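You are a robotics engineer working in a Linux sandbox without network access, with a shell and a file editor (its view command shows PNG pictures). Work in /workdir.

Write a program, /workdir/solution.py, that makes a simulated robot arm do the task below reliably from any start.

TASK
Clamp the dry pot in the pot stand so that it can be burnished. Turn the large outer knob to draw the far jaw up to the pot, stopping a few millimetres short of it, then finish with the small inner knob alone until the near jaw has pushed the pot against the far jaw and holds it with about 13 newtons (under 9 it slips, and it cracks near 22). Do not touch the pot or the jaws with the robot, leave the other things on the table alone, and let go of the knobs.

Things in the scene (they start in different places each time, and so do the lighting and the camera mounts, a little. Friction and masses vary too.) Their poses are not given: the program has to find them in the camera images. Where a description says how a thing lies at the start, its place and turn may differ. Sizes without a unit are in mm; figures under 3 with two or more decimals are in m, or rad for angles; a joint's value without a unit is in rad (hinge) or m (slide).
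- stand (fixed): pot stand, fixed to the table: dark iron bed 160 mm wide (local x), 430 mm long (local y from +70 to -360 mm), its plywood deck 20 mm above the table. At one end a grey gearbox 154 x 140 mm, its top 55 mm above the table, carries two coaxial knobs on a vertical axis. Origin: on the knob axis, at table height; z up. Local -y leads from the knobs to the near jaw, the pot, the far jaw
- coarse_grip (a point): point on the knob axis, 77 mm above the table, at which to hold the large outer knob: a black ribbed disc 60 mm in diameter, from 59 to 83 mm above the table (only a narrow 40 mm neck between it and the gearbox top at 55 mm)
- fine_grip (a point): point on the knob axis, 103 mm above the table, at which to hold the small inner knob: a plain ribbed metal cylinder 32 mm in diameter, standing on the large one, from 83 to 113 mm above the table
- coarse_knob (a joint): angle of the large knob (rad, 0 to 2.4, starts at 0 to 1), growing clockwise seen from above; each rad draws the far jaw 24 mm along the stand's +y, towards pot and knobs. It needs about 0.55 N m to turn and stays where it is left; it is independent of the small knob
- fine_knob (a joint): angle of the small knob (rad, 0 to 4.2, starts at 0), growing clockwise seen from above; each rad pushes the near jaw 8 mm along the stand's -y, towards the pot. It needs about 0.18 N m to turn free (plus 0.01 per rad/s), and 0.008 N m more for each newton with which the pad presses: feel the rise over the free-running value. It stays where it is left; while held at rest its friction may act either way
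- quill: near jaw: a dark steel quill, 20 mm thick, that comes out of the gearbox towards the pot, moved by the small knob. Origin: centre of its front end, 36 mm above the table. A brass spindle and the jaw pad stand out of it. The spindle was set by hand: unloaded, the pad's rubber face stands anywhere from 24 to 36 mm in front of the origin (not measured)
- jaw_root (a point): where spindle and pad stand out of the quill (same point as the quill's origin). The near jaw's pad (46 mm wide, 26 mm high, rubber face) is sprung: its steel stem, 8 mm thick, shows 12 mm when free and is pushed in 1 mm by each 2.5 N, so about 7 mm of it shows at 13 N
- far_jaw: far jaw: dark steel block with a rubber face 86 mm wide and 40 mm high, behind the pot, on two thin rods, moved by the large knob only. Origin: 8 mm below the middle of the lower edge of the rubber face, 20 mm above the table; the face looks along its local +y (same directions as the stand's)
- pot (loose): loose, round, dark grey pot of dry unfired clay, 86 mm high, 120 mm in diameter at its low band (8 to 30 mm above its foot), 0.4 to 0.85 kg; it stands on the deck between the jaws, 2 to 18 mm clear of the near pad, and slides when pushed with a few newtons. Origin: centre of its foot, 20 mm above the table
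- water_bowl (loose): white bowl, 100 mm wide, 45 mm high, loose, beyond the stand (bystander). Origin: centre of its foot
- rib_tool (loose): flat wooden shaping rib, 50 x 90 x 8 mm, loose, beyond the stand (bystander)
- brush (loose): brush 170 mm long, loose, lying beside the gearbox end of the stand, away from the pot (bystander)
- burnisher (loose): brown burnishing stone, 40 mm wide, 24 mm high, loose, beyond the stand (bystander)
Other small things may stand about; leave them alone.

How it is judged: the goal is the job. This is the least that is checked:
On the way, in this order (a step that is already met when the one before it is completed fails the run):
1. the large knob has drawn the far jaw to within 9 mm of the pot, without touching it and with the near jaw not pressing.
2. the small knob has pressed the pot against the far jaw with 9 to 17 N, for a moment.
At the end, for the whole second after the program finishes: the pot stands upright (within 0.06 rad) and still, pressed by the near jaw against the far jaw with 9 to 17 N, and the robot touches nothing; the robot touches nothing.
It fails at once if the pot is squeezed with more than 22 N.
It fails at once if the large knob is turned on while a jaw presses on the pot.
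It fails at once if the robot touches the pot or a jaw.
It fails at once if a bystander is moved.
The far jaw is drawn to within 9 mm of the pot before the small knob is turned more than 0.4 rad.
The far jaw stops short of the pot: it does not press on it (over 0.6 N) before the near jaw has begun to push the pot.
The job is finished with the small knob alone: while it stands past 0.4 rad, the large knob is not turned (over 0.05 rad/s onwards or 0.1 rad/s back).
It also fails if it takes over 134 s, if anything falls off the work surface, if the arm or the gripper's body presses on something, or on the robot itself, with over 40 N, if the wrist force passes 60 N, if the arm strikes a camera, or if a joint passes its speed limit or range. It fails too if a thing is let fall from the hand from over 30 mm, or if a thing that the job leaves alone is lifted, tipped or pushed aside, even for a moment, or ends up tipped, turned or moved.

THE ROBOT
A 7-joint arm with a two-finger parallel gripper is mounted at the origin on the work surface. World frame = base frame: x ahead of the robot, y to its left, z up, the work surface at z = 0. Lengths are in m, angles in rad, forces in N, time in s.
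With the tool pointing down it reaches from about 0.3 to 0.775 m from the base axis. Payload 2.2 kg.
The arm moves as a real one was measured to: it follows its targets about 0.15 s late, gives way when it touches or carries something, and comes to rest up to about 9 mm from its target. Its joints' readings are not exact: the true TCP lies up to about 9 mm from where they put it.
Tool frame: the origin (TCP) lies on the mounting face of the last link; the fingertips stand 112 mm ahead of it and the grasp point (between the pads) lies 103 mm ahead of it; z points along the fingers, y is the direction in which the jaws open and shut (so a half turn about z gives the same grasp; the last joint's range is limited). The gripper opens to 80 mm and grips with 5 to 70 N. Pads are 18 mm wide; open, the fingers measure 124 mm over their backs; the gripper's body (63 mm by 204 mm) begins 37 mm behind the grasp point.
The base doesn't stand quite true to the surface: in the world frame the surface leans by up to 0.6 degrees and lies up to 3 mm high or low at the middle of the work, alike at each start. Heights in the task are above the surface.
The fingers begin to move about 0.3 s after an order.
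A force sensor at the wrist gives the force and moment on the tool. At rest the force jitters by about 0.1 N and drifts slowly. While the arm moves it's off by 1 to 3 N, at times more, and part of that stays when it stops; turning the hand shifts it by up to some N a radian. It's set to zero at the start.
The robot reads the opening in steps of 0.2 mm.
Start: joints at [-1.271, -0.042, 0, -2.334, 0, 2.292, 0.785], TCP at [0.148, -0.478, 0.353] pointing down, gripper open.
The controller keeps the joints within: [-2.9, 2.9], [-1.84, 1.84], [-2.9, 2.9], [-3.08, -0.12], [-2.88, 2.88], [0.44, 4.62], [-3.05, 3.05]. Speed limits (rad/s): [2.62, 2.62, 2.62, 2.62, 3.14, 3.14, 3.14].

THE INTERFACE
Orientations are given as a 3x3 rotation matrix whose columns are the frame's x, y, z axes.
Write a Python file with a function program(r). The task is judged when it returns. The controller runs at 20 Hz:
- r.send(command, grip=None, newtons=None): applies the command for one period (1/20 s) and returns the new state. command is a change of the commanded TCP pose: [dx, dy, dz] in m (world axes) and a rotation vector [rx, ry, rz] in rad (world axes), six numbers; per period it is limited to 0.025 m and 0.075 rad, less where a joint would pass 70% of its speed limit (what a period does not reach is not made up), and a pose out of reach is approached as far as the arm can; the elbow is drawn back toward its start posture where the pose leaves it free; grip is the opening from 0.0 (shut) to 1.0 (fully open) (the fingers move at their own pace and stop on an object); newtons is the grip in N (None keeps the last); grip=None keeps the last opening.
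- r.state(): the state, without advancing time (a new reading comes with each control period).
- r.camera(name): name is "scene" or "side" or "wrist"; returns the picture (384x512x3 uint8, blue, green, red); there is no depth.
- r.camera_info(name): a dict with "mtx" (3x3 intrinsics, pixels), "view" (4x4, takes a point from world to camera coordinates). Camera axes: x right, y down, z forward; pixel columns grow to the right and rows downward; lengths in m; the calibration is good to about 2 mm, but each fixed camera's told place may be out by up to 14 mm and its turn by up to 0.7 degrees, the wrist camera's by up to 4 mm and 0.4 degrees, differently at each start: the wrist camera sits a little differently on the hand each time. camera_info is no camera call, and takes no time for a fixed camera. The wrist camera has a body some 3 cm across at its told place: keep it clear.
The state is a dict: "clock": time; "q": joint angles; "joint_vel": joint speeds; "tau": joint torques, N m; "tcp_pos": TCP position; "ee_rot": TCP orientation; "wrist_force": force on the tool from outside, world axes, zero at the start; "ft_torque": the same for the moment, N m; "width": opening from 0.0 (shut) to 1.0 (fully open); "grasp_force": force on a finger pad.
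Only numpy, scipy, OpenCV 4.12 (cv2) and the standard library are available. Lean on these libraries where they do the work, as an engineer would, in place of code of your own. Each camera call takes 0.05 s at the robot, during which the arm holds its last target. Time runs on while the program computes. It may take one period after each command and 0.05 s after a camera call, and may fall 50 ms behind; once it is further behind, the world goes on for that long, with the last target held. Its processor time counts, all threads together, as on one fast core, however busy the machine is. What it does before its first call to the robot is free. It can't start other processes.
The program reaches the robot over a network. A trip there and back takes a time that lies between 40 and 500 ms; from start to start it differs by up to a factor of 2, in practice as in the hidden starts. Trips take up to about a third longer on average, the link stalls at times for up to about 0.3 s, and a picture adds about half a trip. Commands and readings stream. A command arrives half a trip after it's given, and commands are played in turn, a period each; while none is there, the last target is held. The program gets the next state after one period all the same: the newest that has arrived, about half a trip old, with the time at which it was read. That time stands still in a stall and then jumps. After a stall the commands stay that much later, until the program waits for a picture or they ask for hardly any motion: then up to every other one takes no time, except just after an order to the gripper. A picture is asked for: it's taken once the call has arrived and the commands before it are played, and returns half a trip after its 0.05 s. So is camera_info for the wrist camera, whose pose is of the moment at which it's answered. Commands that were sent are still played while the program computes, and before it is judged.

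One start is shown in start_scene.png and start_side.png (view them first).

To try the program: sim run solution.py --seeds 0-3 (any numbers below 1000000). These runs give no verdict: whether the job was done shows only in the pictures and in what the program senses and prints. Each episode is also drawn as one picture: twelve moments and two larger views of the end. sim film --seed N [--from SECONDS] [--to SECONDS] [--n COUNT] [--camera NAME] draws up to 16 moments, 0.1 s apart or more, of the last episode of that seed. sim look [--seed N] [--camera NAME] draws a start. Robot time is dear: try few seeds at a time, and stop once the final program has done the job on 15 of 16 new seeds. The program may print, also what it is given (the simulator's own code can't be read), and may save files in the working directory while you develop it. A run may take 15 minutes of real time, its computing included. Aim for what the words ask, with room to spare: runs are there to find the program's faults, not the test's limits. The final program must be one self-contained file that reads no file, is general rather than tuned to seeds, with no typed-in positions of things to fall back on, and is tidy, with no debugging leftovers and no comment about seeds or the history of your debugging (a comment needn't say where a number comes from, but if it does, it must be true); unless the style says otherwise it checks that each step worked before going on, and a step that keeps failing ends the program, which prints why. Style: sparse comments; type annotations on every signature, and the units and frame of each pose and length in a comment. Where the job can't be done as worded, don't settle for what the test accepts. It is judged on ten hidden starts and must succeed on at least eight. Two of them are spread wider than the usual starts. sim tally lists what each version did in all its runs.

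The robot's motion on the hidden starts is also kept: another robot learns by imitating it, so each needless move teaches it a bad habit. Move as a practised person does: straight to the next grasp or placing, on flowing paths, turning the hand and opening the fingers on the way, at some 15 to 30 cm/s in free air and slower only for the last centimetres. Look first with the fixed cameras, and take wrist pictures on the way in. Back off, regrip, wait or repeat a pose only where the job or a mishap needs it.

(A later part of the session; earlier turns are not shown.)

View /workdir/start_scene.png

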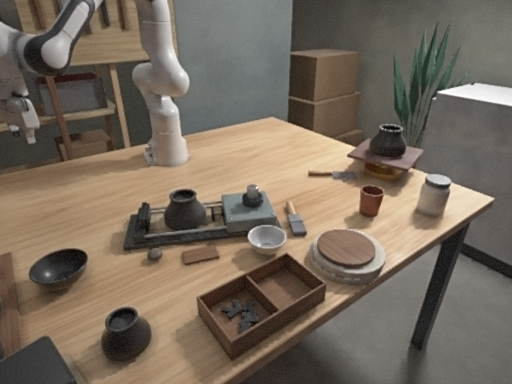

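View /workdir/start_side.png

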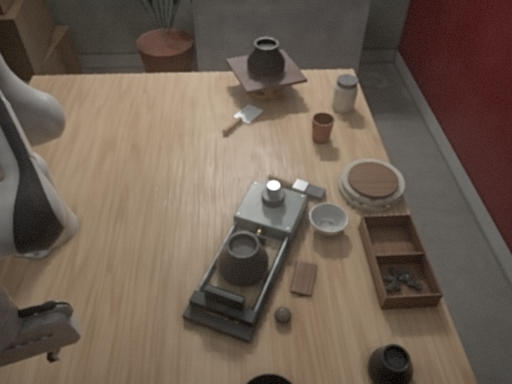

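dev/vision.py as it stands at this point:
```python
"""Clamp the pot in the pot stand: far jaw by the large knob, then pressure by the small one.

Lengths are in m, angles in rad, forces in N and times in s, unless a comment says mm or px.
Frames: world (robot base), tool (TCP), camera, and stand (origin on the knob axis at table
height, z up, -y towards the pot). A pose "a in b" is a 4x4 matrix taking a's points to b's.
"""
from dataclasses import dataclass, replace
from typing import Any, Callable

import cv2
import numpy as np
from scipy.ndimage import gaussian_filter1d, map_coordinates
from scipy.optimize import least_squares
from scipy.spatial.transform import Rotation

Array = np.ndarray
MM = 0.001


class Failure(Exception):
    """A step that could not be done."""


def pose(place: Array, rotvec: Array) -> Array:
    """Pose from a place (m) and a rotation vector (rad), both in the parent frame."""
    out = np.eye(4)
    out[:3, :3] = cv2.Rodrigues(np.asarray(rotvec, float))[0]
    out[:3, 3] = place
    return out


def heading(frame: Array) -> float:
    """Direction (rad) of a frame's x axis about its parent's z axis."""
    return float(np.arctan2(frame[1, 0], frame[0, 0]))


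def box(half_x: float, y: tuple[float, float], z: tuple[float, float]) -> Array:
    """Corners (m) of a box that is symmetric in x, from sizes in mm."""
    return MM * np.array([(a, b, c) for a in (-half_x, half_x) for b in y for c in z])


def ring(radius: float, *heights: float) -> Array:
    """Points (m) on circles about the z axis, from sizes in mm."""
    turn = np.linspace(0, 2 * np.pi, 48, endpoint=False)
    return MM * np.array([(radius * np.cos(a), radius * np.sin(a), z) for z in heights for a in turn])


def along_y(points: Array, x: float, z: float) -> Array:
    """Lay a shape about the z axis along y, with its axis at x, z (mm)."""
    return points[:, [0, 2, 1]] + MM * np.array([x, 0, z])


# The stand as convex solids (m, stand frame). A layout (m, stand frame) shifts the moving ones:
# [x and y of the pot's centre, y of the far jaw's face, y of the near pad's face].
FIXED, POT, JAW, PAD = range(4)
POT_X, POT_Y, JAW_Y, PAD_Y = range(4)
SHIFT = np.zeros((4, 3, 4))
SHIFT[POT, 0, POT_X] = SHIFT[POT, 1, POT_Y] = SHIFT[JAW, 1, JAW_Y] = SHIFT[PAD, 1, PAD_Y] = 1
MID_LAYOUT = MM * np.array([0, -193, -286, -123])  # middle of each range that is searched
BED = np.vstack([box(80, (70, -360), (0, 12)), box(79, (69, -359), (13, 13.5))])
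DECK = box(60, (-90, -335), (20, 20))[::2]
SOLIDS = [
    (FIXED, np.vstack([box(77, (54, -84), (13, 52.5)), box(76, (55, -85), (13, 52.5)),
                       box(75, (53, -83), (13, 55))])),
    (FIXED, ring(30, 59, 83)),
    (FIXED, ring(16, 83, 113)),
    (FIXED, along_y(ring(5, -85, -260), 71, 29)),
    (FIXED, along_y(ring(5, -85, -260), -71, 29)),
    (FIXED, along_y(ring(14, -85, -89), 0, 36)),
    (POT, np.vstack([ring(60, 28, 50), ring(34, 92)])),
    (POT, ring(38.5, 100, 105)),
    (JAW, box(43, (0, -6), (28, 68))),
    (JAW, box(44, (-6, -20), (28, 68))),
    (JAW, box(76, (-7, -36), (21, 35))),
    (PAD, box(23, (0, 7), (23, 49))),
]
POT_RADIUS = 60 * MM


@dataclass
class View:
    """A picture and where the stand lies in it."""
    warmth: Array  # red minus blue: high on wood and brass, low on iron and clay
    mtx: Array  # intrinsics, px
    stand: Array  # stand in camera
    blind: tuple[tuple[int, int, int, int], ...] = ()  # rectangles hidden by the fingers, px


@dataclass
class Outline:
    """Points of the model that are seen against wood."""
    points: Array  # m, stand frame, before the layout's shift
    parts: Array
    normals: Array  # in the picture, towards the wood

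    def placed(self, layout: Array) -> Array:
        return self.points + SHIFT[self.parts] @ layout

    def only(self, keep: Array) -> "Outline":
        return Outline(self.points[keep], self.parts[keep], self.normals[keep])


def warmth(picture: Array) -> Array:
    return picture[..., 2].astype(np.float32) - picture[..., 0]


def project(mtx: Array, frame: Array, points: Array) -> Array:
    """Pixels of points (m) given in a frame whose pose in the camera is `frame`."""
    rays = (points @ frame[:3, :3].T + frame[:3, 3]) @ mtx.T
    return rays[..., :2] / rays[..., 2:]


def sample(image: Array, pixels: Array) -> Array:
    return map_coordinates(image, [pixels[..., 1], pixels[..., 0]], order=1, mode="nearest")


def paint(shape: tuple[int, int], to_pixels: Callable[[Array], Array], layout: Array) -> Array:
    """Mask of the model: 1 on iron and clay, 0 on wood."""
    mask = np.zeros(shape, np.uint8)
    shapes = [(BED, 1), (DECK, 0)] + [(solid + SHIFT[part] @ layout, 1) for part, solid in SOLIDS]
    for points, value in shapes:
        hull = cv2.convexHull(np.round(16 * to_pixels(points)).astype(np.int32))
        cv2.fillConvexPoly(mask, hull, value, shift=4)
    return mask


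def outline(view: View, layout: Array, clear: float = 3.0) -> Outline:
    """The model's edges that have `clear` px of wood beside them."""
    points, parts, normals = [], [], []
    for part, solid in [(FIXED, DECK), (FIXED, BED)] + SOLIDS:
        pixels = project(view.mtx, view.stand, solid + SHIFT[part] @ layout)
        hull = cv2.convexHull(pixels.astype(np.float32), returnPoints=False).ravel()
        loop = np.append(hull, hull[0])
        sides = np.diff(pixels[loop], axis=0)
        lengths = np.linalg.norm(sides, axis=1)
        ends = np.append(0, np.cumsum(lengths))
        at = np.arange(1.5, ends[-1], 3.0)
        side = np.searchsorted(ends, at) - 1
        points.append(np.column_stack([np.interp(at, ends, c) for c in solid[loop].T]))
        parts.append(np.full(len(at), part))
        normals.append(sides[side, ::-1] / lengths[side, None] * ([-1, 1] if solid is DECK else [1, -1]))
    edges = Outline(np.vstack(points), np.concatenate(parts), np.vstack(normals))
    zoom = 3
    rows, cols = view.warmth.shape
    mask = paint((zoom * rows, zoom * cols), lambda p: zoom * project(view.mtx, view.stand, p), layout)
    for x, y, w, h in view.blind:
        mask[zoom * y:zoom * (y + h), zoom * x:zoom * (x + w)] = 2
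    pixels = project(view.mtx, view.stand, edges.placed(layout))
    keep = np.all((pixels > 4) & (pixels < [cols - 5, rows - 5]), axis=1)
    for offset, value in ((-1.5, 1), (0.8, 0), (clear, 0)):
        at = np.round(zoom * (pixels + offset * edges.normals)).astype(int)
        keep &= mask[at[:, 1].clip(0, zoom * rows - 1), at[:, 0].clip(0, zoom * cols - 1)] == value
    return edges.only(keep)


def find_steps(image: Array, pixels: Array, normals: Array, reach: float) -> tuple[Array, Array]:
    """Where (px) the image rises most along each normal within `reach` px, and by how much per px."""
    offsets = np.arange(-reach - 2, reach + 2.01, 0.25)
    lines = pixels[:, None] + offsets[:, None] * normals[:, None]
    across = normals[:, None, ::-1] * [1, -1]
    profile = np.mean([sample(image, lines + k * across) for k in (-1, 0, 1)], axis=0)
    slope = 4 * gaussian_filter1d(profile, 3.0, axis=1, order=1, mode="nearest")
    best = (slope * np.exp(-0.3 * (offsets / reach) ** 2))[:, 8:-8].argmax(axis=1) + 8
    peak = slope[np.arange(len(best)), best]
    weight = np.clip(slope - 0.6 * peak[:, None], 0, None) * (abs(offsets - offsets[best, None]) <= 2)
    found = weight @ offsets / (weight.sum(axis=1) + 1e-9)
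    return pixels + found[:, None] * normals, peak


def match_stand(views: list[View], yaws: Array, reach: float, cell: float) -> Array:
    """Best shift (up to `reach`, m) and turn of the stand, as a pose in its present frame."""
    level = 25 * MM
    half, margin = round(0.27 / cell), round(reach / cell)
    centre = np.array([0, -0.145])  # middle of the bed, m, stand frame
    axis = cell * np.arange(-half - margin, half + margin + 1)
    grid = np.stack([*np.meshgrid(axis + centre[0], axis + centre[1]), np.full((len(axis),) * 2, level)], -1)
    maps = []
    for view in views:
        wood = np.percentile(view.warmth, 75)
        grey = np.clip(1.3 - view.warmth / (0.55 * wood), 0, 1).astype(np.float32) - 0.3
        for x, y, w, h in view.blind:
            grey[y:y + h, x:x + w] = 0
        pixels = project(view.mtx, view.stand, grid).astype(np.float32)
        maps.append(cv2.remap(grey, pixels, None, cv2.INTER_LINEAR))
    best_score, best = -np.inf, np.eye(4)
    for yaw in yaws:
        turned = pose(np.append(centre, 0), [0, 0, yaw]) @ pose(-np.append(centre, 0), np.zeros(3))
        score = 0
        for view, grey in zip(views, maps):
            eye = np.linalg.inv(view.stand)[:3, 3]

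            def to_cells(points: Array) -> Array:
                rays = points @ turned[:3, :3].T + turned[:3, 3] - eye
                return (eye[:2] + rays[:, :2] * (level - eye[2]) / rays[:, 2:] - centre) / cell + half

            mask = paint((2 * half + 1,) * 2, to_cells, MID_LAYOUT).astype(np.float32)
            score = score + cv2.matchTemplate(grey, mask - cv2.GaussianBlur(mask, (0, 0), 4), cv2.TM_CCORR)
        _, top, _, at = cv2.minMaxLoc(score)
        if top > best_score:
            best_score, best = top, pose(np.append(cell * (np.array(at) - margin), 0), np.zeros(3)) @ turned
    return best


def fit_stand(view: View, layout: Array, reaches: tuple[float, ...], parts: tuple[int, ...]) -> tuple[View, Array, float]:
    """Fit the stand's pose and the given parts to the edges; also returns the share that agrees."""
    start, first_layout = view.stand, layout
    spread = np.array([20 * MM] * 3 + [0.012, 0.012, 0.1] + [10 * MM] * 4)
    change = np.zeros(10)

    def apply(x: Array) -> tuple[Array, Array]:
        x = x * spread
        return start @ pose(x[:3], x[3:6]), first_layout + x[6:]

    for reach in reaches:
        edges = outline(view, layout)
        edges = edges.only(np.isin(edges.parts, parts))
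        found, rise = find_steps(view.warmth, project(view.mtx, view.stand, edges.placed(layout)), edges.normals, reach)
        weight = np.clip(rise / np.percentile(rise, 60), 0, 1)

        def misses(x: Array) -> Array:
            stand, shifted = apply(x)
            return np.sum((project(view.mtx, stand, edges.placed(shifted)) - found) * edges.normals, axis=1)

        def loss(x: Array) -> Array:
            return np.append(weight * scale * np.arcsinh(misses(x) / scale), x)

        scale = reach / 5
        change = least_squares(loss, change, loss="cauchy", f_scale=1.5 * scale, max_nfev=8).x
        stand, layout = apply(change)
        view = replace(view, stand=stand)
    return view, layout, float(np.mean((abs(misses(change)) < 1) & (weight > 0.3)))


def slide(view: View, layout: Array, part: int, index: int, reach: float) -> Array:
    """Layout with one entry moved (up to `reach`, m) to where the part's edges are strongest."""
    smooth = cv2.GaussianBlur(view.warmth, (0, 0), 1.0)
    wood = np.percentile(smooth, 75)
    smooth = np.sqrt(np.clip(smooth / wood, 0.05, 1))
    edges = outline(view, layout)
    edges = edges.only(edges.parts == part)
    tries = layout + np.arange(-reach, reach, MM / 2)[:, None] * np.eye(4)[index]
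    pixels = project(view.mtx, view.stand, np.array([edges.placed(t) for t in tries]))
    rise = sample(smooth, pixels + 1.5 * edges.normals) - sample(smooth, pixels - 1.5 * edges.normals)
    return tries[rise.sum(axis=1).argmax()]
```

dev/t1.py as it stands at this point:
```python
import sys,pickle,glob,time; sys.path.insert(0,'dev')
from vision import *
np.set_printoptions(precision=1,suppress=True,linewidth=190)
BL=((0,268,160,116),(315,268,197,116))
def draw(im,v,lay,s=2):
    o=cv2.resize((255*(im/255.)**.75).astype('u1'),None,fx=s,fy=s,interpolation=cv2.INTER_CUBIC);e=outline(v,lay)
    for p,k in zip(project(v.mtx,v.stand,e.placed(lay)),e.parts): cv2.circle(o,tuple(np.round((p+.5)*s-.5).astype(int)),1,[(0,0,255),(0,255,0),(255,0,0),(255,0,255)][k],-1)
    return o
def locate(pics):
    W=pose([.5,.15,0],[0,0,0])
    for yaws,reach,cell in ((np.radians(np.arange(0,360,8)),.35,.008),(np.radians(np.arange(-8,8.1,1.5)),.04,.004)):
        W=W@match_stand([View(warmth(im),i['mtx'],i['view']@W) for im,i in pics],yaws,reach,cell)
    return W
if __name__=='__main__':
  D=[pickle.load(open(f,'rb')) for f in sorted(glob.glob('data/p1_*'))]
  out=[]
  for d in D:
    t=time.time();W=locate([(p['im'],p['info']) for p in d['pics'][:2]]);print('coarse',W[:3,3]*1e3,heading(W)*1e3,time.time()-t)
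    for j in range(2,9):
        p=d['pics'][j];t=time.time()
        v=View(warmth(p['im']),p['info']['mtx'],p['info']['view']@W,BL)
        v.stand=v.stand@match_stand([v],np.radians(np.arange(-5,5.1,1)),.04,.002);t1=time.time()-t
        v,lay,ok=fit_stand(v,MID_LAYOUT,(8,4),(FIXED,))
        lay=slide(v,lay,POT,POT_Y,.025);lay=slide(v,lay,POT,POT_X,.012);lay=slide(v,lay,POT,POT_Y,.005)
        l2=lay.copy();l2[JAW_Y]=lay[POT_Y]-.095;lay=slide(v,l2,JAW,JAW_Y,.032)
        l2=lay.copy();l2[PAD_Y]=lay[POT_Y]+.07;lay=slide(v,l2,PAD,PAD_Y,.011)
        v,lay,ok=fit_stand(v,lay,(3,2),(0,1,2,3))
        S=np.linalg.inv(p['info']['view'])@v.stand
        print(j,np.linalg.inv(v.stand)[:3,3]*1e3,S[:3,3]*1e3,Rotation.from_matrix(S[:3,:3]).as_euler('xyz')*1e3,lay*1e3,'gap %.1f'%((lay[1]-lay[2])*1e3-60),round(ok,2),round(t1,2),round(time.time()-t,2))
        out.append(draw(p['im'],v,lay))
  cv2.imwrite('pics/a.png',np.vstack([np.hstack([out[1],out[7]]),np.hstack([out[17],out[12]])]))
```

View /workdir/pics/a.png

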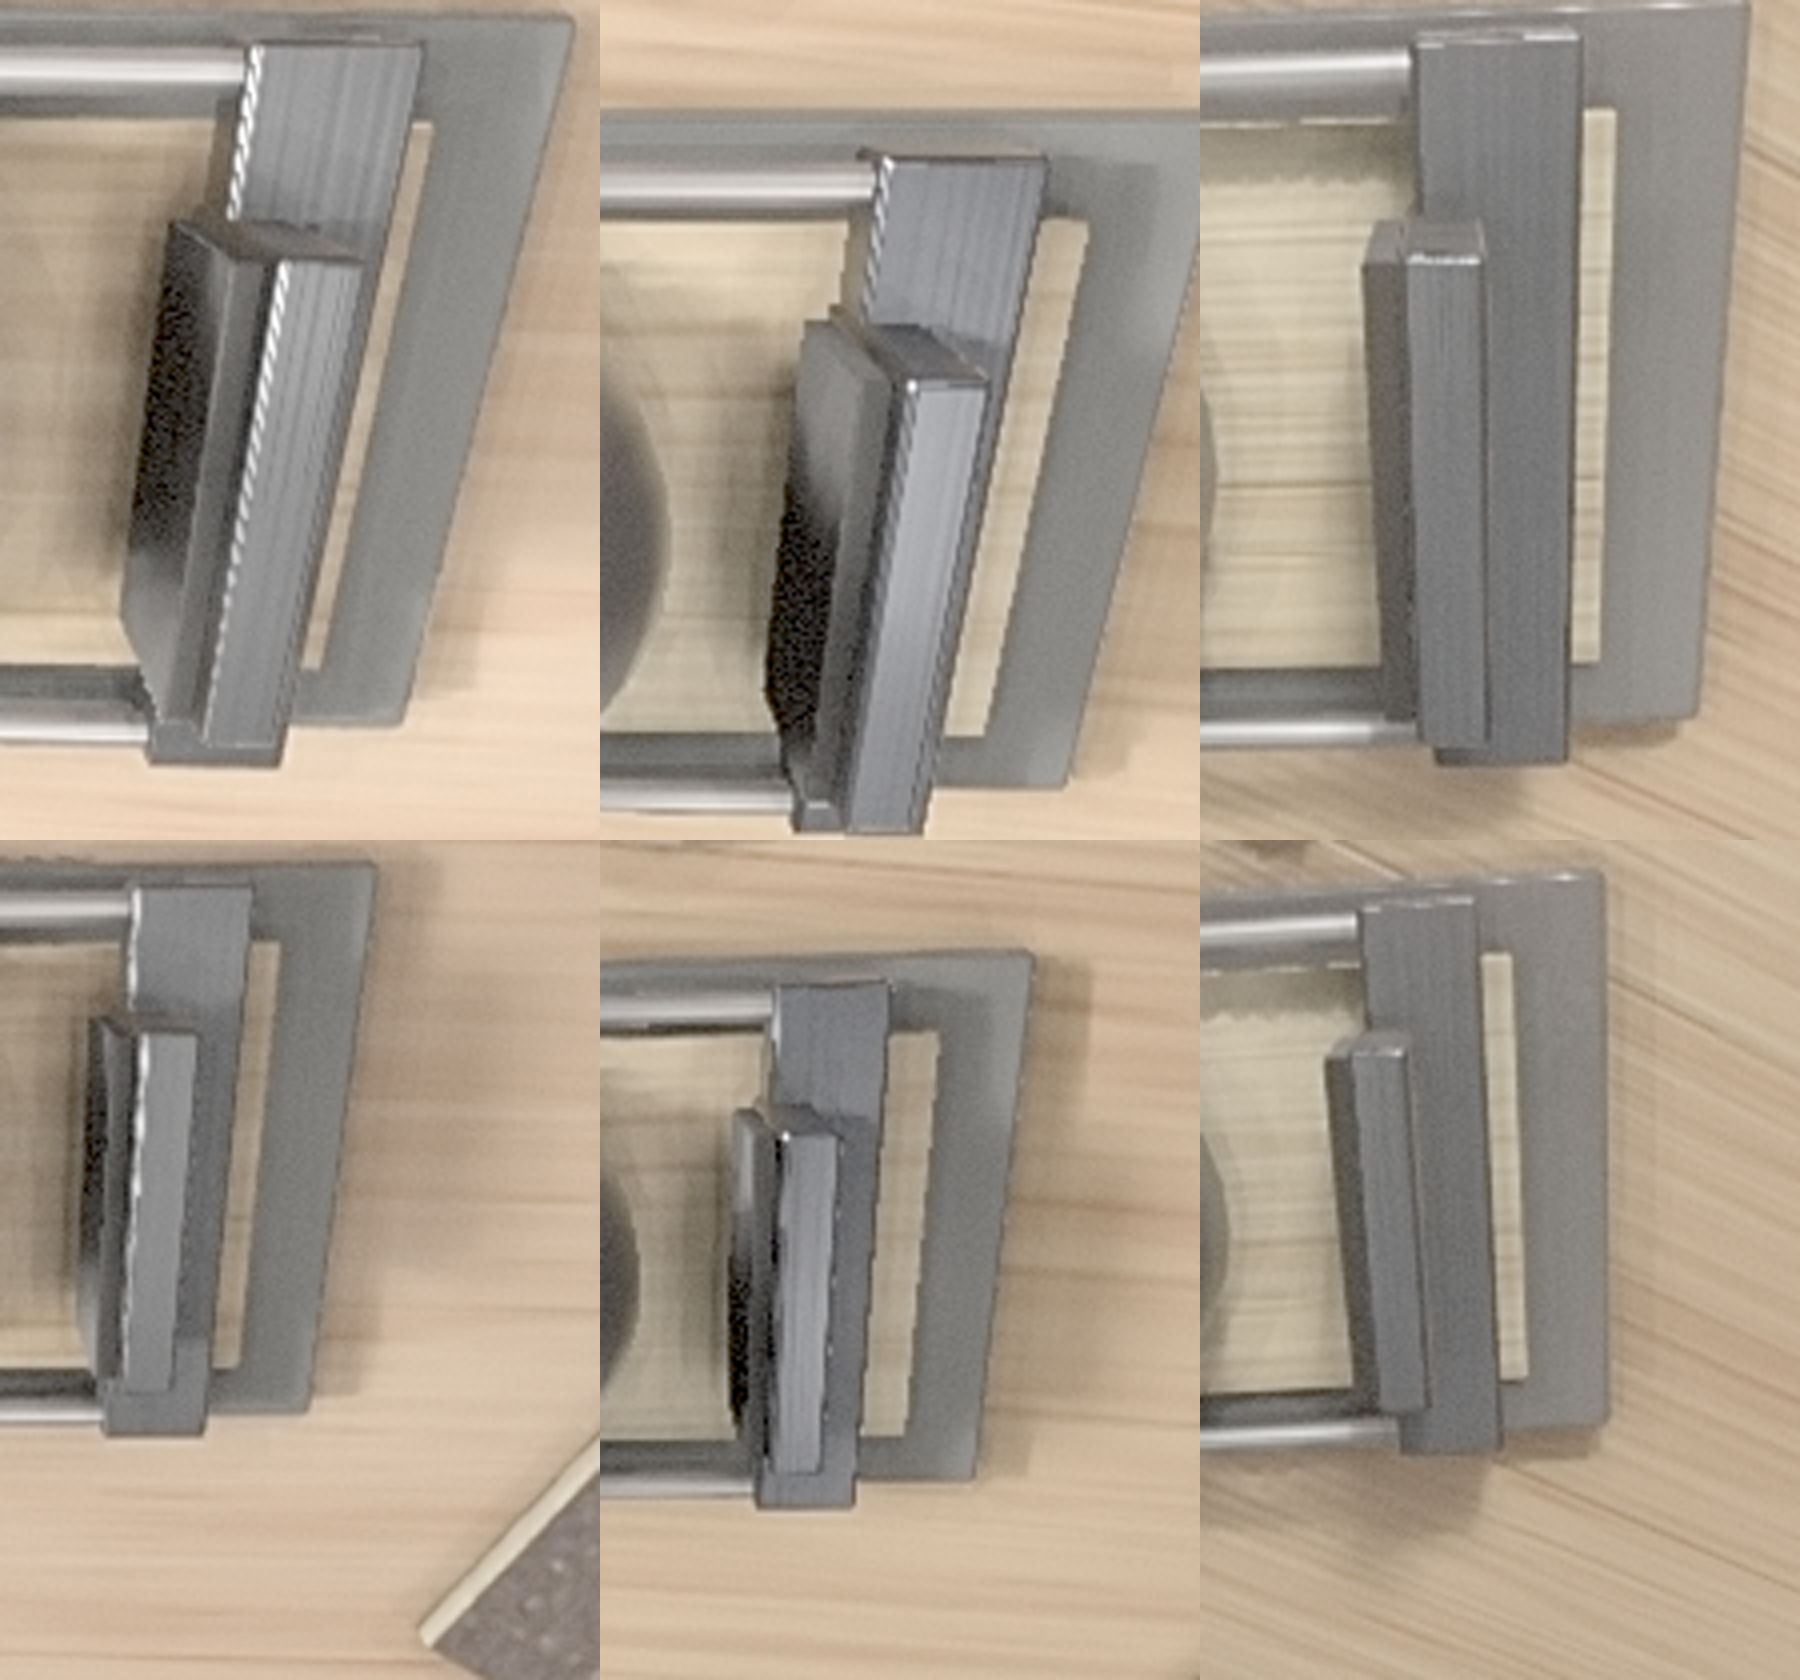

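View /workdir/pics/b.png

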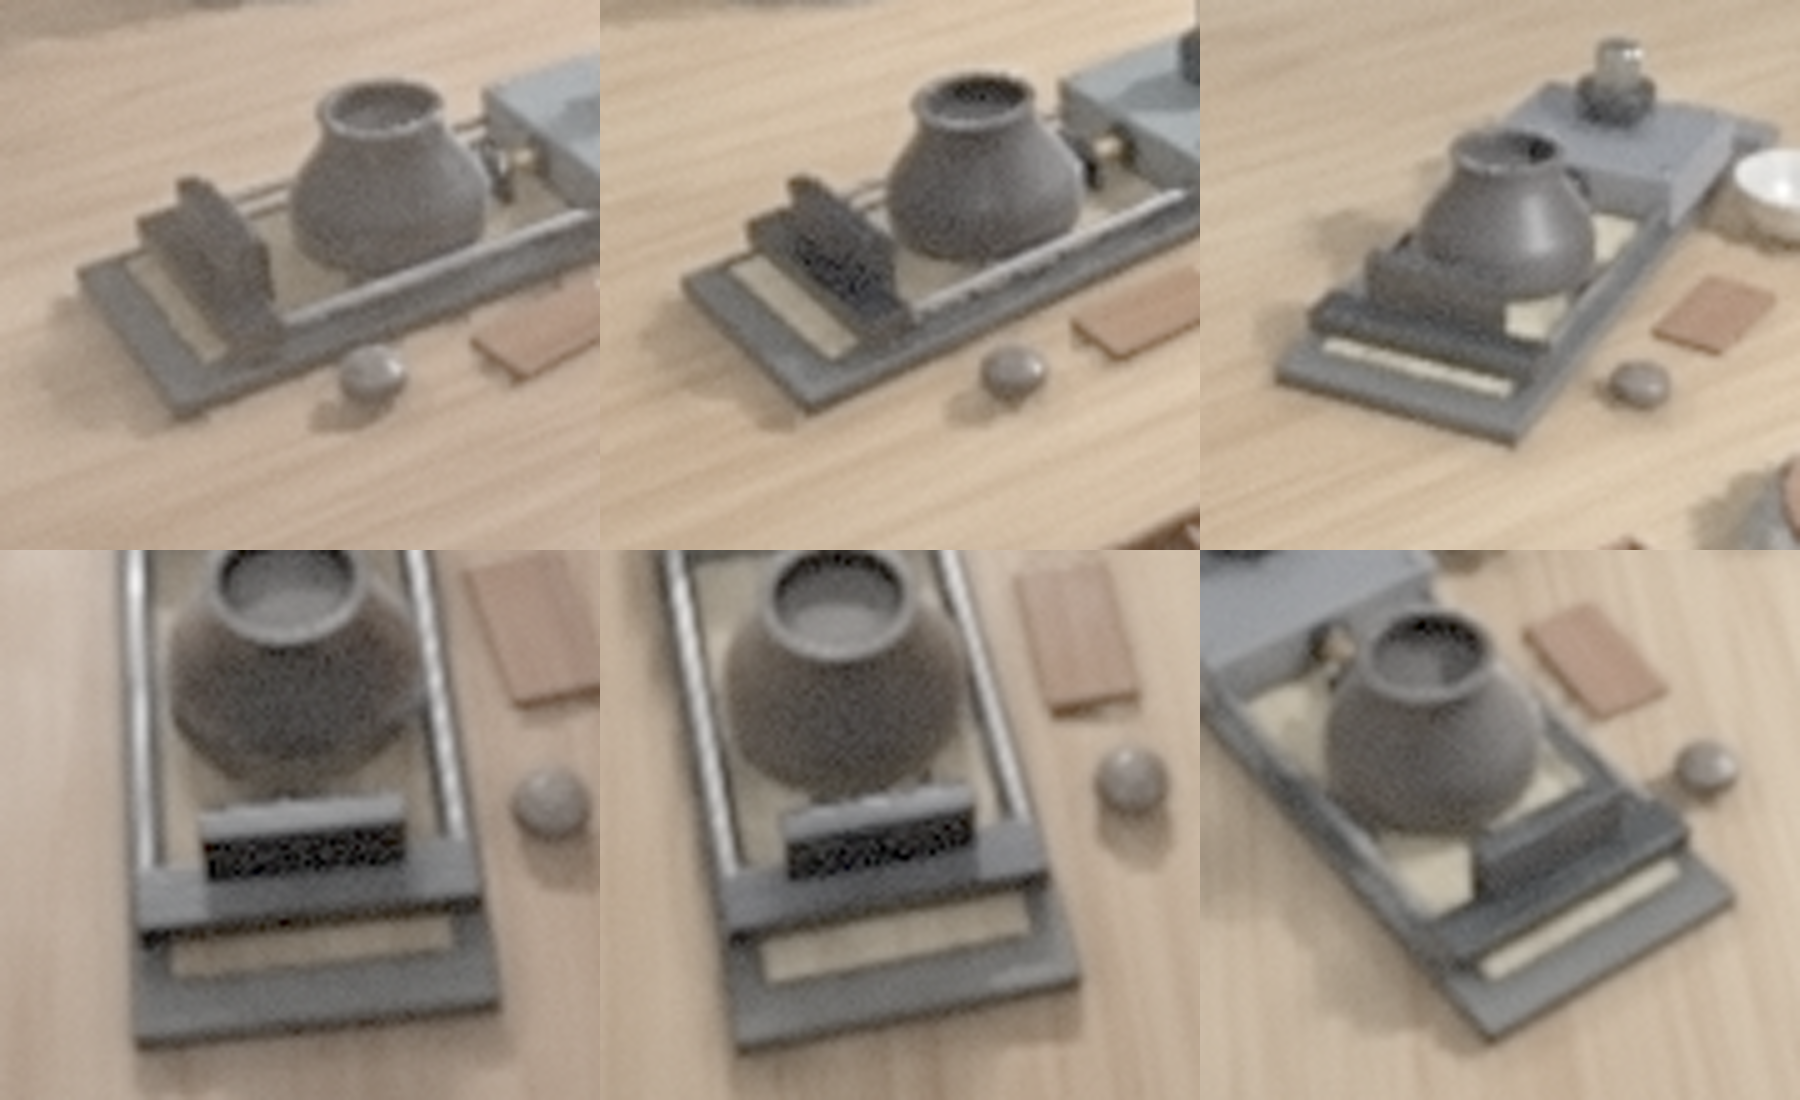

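```bash
cd /workdir; python3 - <<'E'
s=open('dev/vision.py').read()
s=s.replace('''    warmth: Array  # red minus blue: high on wood and brass, low on iron and clay
''','''    tone: Array  # see tones()
''')
s=s.replace('''def warmth(picture: Array) -> Array:
    return picture[..., 2].astype(np.float32) - picture[..., 0]
''','''def tones(picture: Array) -> Array:
    """Two planes, lightness and warmth, that are higher on wood and brass than on iron and clay."""
    blue, _, red = cv2.split(np.sqrt(picture.astype(np.float32) + 8))
    return np.array([red, 2.5 * (red - blue)])
''')
s=s.replace("view.warmth.shape","view.tone[0].shape")
s=s.replace('''        wood = np.percentile(view.warmth, 75)
        grey = np.clip(1.3 - view.warmth / (0.55 * wood), 0, 1).astype(np.float32) - 0.3''','''        warmth = view.tone[1] / np.percentile(view.tone[1], 75)
        grey = np.clip(1.6 - 2 * warmth, 0, 1).astype(np.float32) - 0.3''')
a=s.index("def find_steps");b=s.index("def match_stand")
s=s[:a]+'''def find_steps(tone: Array, pixels: Array, normals: Array, reach: float) -> tuple[Array, Array]:
    """Where (px) the tone rises most along each normal within `reach` px, and by how much per px."""
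    offsets = np.arange(-reach - 2, reach + 2.01, 0.25)
    lines = pixels[:, None] + offsets[:, None] * normals[:, None]
    across = normals[:, None, ::-1] * [1, -1]
    profiles = np.mean([[sample(plane, lines + k * across) for plane in tone] for k in (-1, 0, 1)], axis=0)
    slope = np.linalg.norm(4 * gaussian_filter1d(profiles, 2.5, order=1, mode="nearest").clip(0), axis=0)
    best = (slope * np.exp(-0.3 * (offsets / reach) ** 2))[:, 8:-8].argmax(axis=1) + 8
    peak = slope[np.arange(len(best)), best]
    weight = np.clip(slope - 0.7 * peak[:, None], 0, None) * (abs(offsets - offsets[best, None]) <= 1.5)
    found = weight @ offsets / (weight.sum(axis=1) + 1e-9)
    return pixels + found[:, None] * normals, peak


'''+s[b:]
s=s.replace("find_steps(view.warmth,","find_steps(view.tone,")
s=s.replace('''    smooth = cv2.GaussianBlur(view.warmth, (0, 0), 1.0)
    wood = np.percentile(smooth, 75)
    smooth = np.sqrt(np.clip(smooth / wood, 0.05, 1))
''','''    smooth = cv2.GaussianBlur(view.tone.sum(axis=0), (0, 0), 0.8)
''')
s=s.replace("ring(5, -85, -260)","ring(5, -85, -280)")
s=s.replace("(JAW, box(43, (0, -6), (28, 68))),\n    (JAW, box(44, (-6, -20), (28, 68))),","(JAW, box(43, (0, -7), (28, 68))),\n    (JAW, box(45, (-7, -19), (28, 72))),")
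open('dev/vision.py','w').write(s)
E
sed -i 's/warmth(/tones(/g' dev/t1.py
cat > dev/t2.py <<'E'
import sys,pickle,glob,time; sys.path.insert(0,'dev')
from t1 import *
import vision
def groups(v,lay):
    e=outline(v,lay);P=e.placed(lay);px=project(v.mtx,v.stand,P);f,r=find_steps(v.tone,px,e.normals,3)
    d=((f-px)*e.normals).sum(1)*(P@v.stand[2,:3]+v.stand[2,3])/v.mtx[0,0]*1e3
    G={}
    for p,k,x,n,rr,q,u in zip(e.points*1e3,e.parts,d,e.normals,r,P,px):
        if rr<.5: continue
        J=np.array([project(v.mtx,v.stand,q+a)-u for a in ([1e-3,0,0],[0,1e-3,0])]);w=np.linalg.solve(J.T,n);ax=np.argmax(abs(w))
        key=('FPJD'[k],'+-'[int(w[ax]<0)]+'xy'[ax],int(round(p[ax]/3)*3) if k!=1 else 0,int(round(p[2]/4)*4))
        G.setdefault(key,[]).append(x)
    return {k:np.median(x) for k,x in G.items() if len(x)>=4}
if __name__=='__main__':
  D=[pickle.load(open(f,'rb')) for f in sorted(glob.glob('data/p1_*'))];A={};out=[]
  for d,lay0 in zip(D,([2,-193,-285,-125],[0,-194,-279,-127],[-2,-195,-290,-130])):
    W=locate([(p['im'],p['info']) for p in d['pics'][:2]]);print('coarse',W[:3,3]*1e3,heading(W)*1e3)
    for j in range(2,9):
        p=d['pics'][j]
        v=View(tones(p['im']),p['info']['mtx'],p['info']['view']@W,BL)
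        v.stand=v.stand@match_stand([v],np.radians(np.arange(-5,5.1,1)),.04,.002)
        v,lay,ok=fit_stand(v,np.array(lay0)*MM,(8,4),(FIXED,))
        v,lay,ok=fit_stand(v,lay,(4,3,2),(0,1,2,3))
        S=np.linalg.inv(p['info']['view'])@v.stand
        print(j,np.linalg.inv(v.stand)[:3,3]*1e3,S[:3,3]*1e3,Rotation.from_matrix(S[:3,:3]).as_euler('xyz')*1e3,lay*1e3,'gap %.1f'%((lay[1]-lay[2])*1e3-60),round(ok,2))
        for k,x in groups(v,lay).items(): A.setdefault(k,[]).append(x)
        out.append(draw(p['im'],v,lay))
  for k in sorted(A):
    if len(A[k])>1: print(k,'%.2f'%np.median(A[k]),np.array(A[k]))
  cv2.imwrite('pics/a.png',np.vstack([np.hstack([out[1],out[8]]),np.hstack([out[15],out[19]])]))
E
python3 dev/t2.py
```

View /workdir/pics/a.png

```text
coarse [449.5  74.    0. ] 17.453292519943297
2 [  77.5 -245.5  334.9] [447.9  59.5   4. ] [-6.6 -0.7 42.7] [   1.6 -192.2 -287.2 -127.2] gap 35.0 0.79
3 [  80.3 -226.8  249.3] [449.1  60.2   3. ] [-9.2 -5.  44.3] [   2.7 -193.9 -287.9 -127.2] gap 34.0 0.74
4 [  80.7 -127.2  331.9] [451.4  60.4   5.7] [ -7.3 -13.5  43.6] [   1.8 -192.8 -285.  -127.2] gap 32.3 0.8
5 [ 76.7 -84.1 248.2] [453.   61.5   6.3] [  7.  -12.7  45. ] [   2.2 -194.4 -289.  -126.2] gap 34.7 0.88
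6 [ 74.8  26.8 268.8] [455.2  61.7   6.5] [ 10.2 -10.4  45.4] [   2.3 -194.4 -285.  -125.8] gap 30.6 0.95
7 [ 42.4 -34.9 221.3] [454.3  63.7   6.9] [  0.7 -18.2  43.1] [   4.2 -193.  -285.  -125.8] gap 32.0 0.82
8 [ 15.1 -50.7 222.5] [454.6  65.5   7. ] [  4.4 -28.5  40.1] [   2. -193. -285. -125.] gap 32.0 0.86
coarse [468.8 110.3   0. ] 104.71975511965975
2 [  97.  -241.1  337.6] [451.4  83.2   0.1] [-14.9   6.3 112.9] [   0.3 -193.5 -282.1 -127.4] gap 28.6 0.81
3 [  99.2 -226.9  250.6] [451.4  85.3  -2.8] [-32.8   5.3 118.2] [   0.6 -196.2 -282.8 -128.4] gap 26.6 0.75
4 [  98.9 -123.7  335.3] [453.9  84.3   2.2] [-18.    5.8 115.5] [   0.3 -194.3 -280.  -129.1] gap 25.7 0.77
5 [ 92.2 -77.7 254.3] [454.8  86.7   3.5] [  8.1  28.7 115.5] [  -0.6 -196.  -278.  -127.8] gap 22.0 0.78
6 [ 96.1  29.5 272.9] [456.8  86.2   4.6] [ -5.3  13.1 117.9] [  -0.7 -195.5 -279.  -127.6] gap 23.5 0.89
7 [ 68.2 -30.8 221.9] [456.5  89.8   6.1] [ -7.2 -16.4 115.5] [   1.1 -194.5 -279.  -127.5] gap 24.5 0.88
8 [ 38.  -47.2 223. ] [456.7  91.7   6.3] [ -8.2 -15.5 114.8] [   0. -194. -279. -127.] gap 25.0 0.84
coarse [410.2 278.5   0. ] 497.41883681838397
2 [  77.6 -321.1  333.6] [406.7 268.4   3.5] [-10.3  -0.1 511.9] [  -1.5 -194.4 -290.6 -129.6] gap 36.3 0.81
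3 [  77.4 -313.8  247.2] [407.  269.2  -9.7] [-57.9   8.5 515.4] [  -2.3 -194.2 -291.9 -132.5] gap 37.6 0.84
4 [  80.9 -205.3  331.1] [408.9 271.4   5. ] [-14.7   1.7 514.6] [  -1.8 -194.1 -289.2 -129.6] gap 35.1 0.82
5 [  79.4 -167.4  248. ] [408.9 273.6   3.6] [-19.8   7.5 519.1] [  -2.5 -195.6 -289.4 -129.9] gap 33.8 0.83
6 [ 87.6 -52.5 269.1] [411.3 275.1   7.1] [  0.5  -1.6 519.9] [  -3.2 -195.4 -290.  -129.1] gap 34.6 0.85
7 [ 29.9 -98.8 235.8] [408.7 276.8   1.8] [ 47.2  90.4 502.8] [  -0.  -198.5 -290.  -131. ] gap 31.5 0.49
8 [  17.9 -122.8  221.9] [413.6 277.5   7.5] [ -3.6 -12.7 512.6] [  -1.4 -195.1 -290.  -129.7] gap 34.9 0.67
('D', '+y', 6, 24) 0.26 [ 0.3  0.3 -0.1 -0.2  0.3  1.2 -2. ]
('D', '+y', 6, 48) -0.03 [ 0.  -0.  -0.1 -0.1 -0.  -0.1  0.1 -0.   0.  -1.5]
('D', '-x', -24, 48) -0.30 [-0.6  0.4 -0.8 -0. ]
('D', '-y', 0, 48) -0.08 [-0.7  0.6 -0.1 -0.5  1.6 -0.4  0.9 -0.1  0. ]
('F', '+x', -60, 20) -0.05 [-0.1  0.  -0.1 -0.5 -0.7 -0.1 -0.3  0.3  1.   0.7 -0.   0.  -0.1 -0.   0.1 -0.3  0.3 -0.  -0.2  0.2 -0.1]
('F', '+x', 75, 32) -0.56 [-0.1 -1. ]
('F', '+x', 78, 52) 0.10 [ 0.6  0.  -0.   0.   1.9  0.2]
('F', '+x', 81, 0) -0.22 [-0.1 -0.2 -0.2 -0.3 -0.2 -0.2 -0.1 -0.3 -0.2]
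('F', '+x', 81, 12) -0.13 [-0.1 -0.1 -0.   0.  -0.3 -0.1 -0.1 -0.2]
('F', '+y', -336, 20) 0.05 [ 0.1  0.  -0.1  0.2  0.2  0.1 -0.1 -0. ]
('F', '+y', 15, 112) -0.21 [-0.2 -0.4  0.8 -0.2]
('F', '+y', 54, 52) 0.02 [ 0.2 -0.   0.1 -0.2  0.   0.5  0.9  0.1 -0.1 -0.1  0. ]
('F', '+y', 54, 56) -0.07 [-0.2  0.2  1.3 -1.9 -0.1]
('F', '+y', 69, 12) -0.03 [-0.1  0.1]
('F', '-x', -81, 12) -0.17 [-0.1 -0.2 -0.2 -0.5  0.3 -0.2]
('F', '-x', -78, 12) 0.00 [ 0.2 -0.4  0. ]
('F', '-x', -78, 52) 0.04 [-0.   1.2 -0.   0.   0.   0.1 -0.1  0.   0.  -0.3  0.  -0.3 -0.   0.7  0.   1.   0.1]
('F', '-x', -75, 32) -0.95 [-1.5 -0.7 -1.5 -0.2 -0.1 -0.8 -1.1 -1.4 -1.7 -1.6 -0.6 -0.7 -1.2 -1.5 -0.  -1.6 -0.6 -0.4  0.2 -1.1]
('F', '-x', -75, 56) -0.00 [-0.1  0.1]
('F', '-x', -15, 112) 0.09 [0.2 0. ]
('F', '-x', 60, 20) -0.26 [-0.3 -0.2 -0.2 -0.2 -0.1 -0.5 -0.2 -0.2 -0.1 -0.4 -0.6 -0.3 -0.6 -0.4 -0.5 -0.2]
('F', '-y', -360, 12) 0.46 [ 0.7  1.1  0.2  1.1  0.8  0.9  0.3 -0.2  0.2  0.2]
('F', '-y', -90, 20) -0.05 [-0.2 -0.3  0.  -0.1 -0.4 -0.1 -0.   0.3 -0.1 -0.2 -0.   0.   0.5 -0.1]
('F', '-y', -90, 48) 2.54 [ 2.2 -0.3  3.   2.5  3. ]
('F', '-y', -84, 12) 0.48 [ 0.5  0.7 -0.2]
('F', '-y', -84, 52) -0.02 [ 0.1 -0.  -0.1  0.1 -0.3  1.1 -0.1 -0.   0.1]
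('J', '+y', -6, 20) -0.72 [-0.7  1.3 -1.  -0.6  0.7 -1.1 -0.7]
('J', '+y', -6, 36) 0.84 [1.  0.7]
('J', '+y', 0, 28) 1.13 [2.1 2.3 0.2 2.1 2.  0.2 0.1 0. ]
('J', '+y', 0, 68) 0.88 [1.6 0.1]
('J', '-x', -75, 36) -0.00 [-0.2  0.1 -0.5  1.7  0.2 -1.   0.1 -0.2 -0.1  0.1]
('J', '-y', -36, 36) 0.11 [ 0.1 -0.1  1.8  0.   0.1  3.1  0.1  0.1  1.7]
('P', '+x', 0, 28) -0.04 [-0.5 -1.6 -0.5  0.2 -0.3 -0.1  0.3 -0.  -0.  -0.1  0.6  0.7  0.1  1.   1.5  0.  -0.1]
('P', '+x', 0, 48) -0.15 [-0.3 -0.1  0.4 -0.2 -0.1  0.4 -1.8 -0.1 -1.6  0.4 -0.2 -0.2]
('P', '+y', 0, 28) 0.04 [ 0.1  0.1  0.   0.1  0.1 -0.   0.   0.1 -0.1 -0.   0. ]
('P', '+y', 0, 48) -1.19 [-2.2 -1.1 -2.4 -0.9  0.1 -0.7 -1.4  0.5 -2.3 -1.2]
('P', '+y', 0, 104) -0.89 [-2.1 -0.6 -0.9 -1.  -0.4]
('P', '-x', 0, 28) -0.46 [-0.7 -0.2]
('P', '-x', 0, 48) -0.59 [-0.6 -2.7 -0.6]
('P', '-x', 0, 104) 0.03 [-0.   0.1 -0.   0.  -0.  -0.1  2.3  0.   0.1  0.3]
('P', '-y', 0, 28) -0.58 [-0.8 -0.6 -1.5 -0.5  0.2]
('P', '-y', 0, 48) -1.32 [-1.7 -1.9 -1.3 -0.7 -1.6 -1.9  0.5 -0.1 -1.3]
('P', '-y', 0, 104) 0.15 [ 0.2 -0.1  0.2]
```

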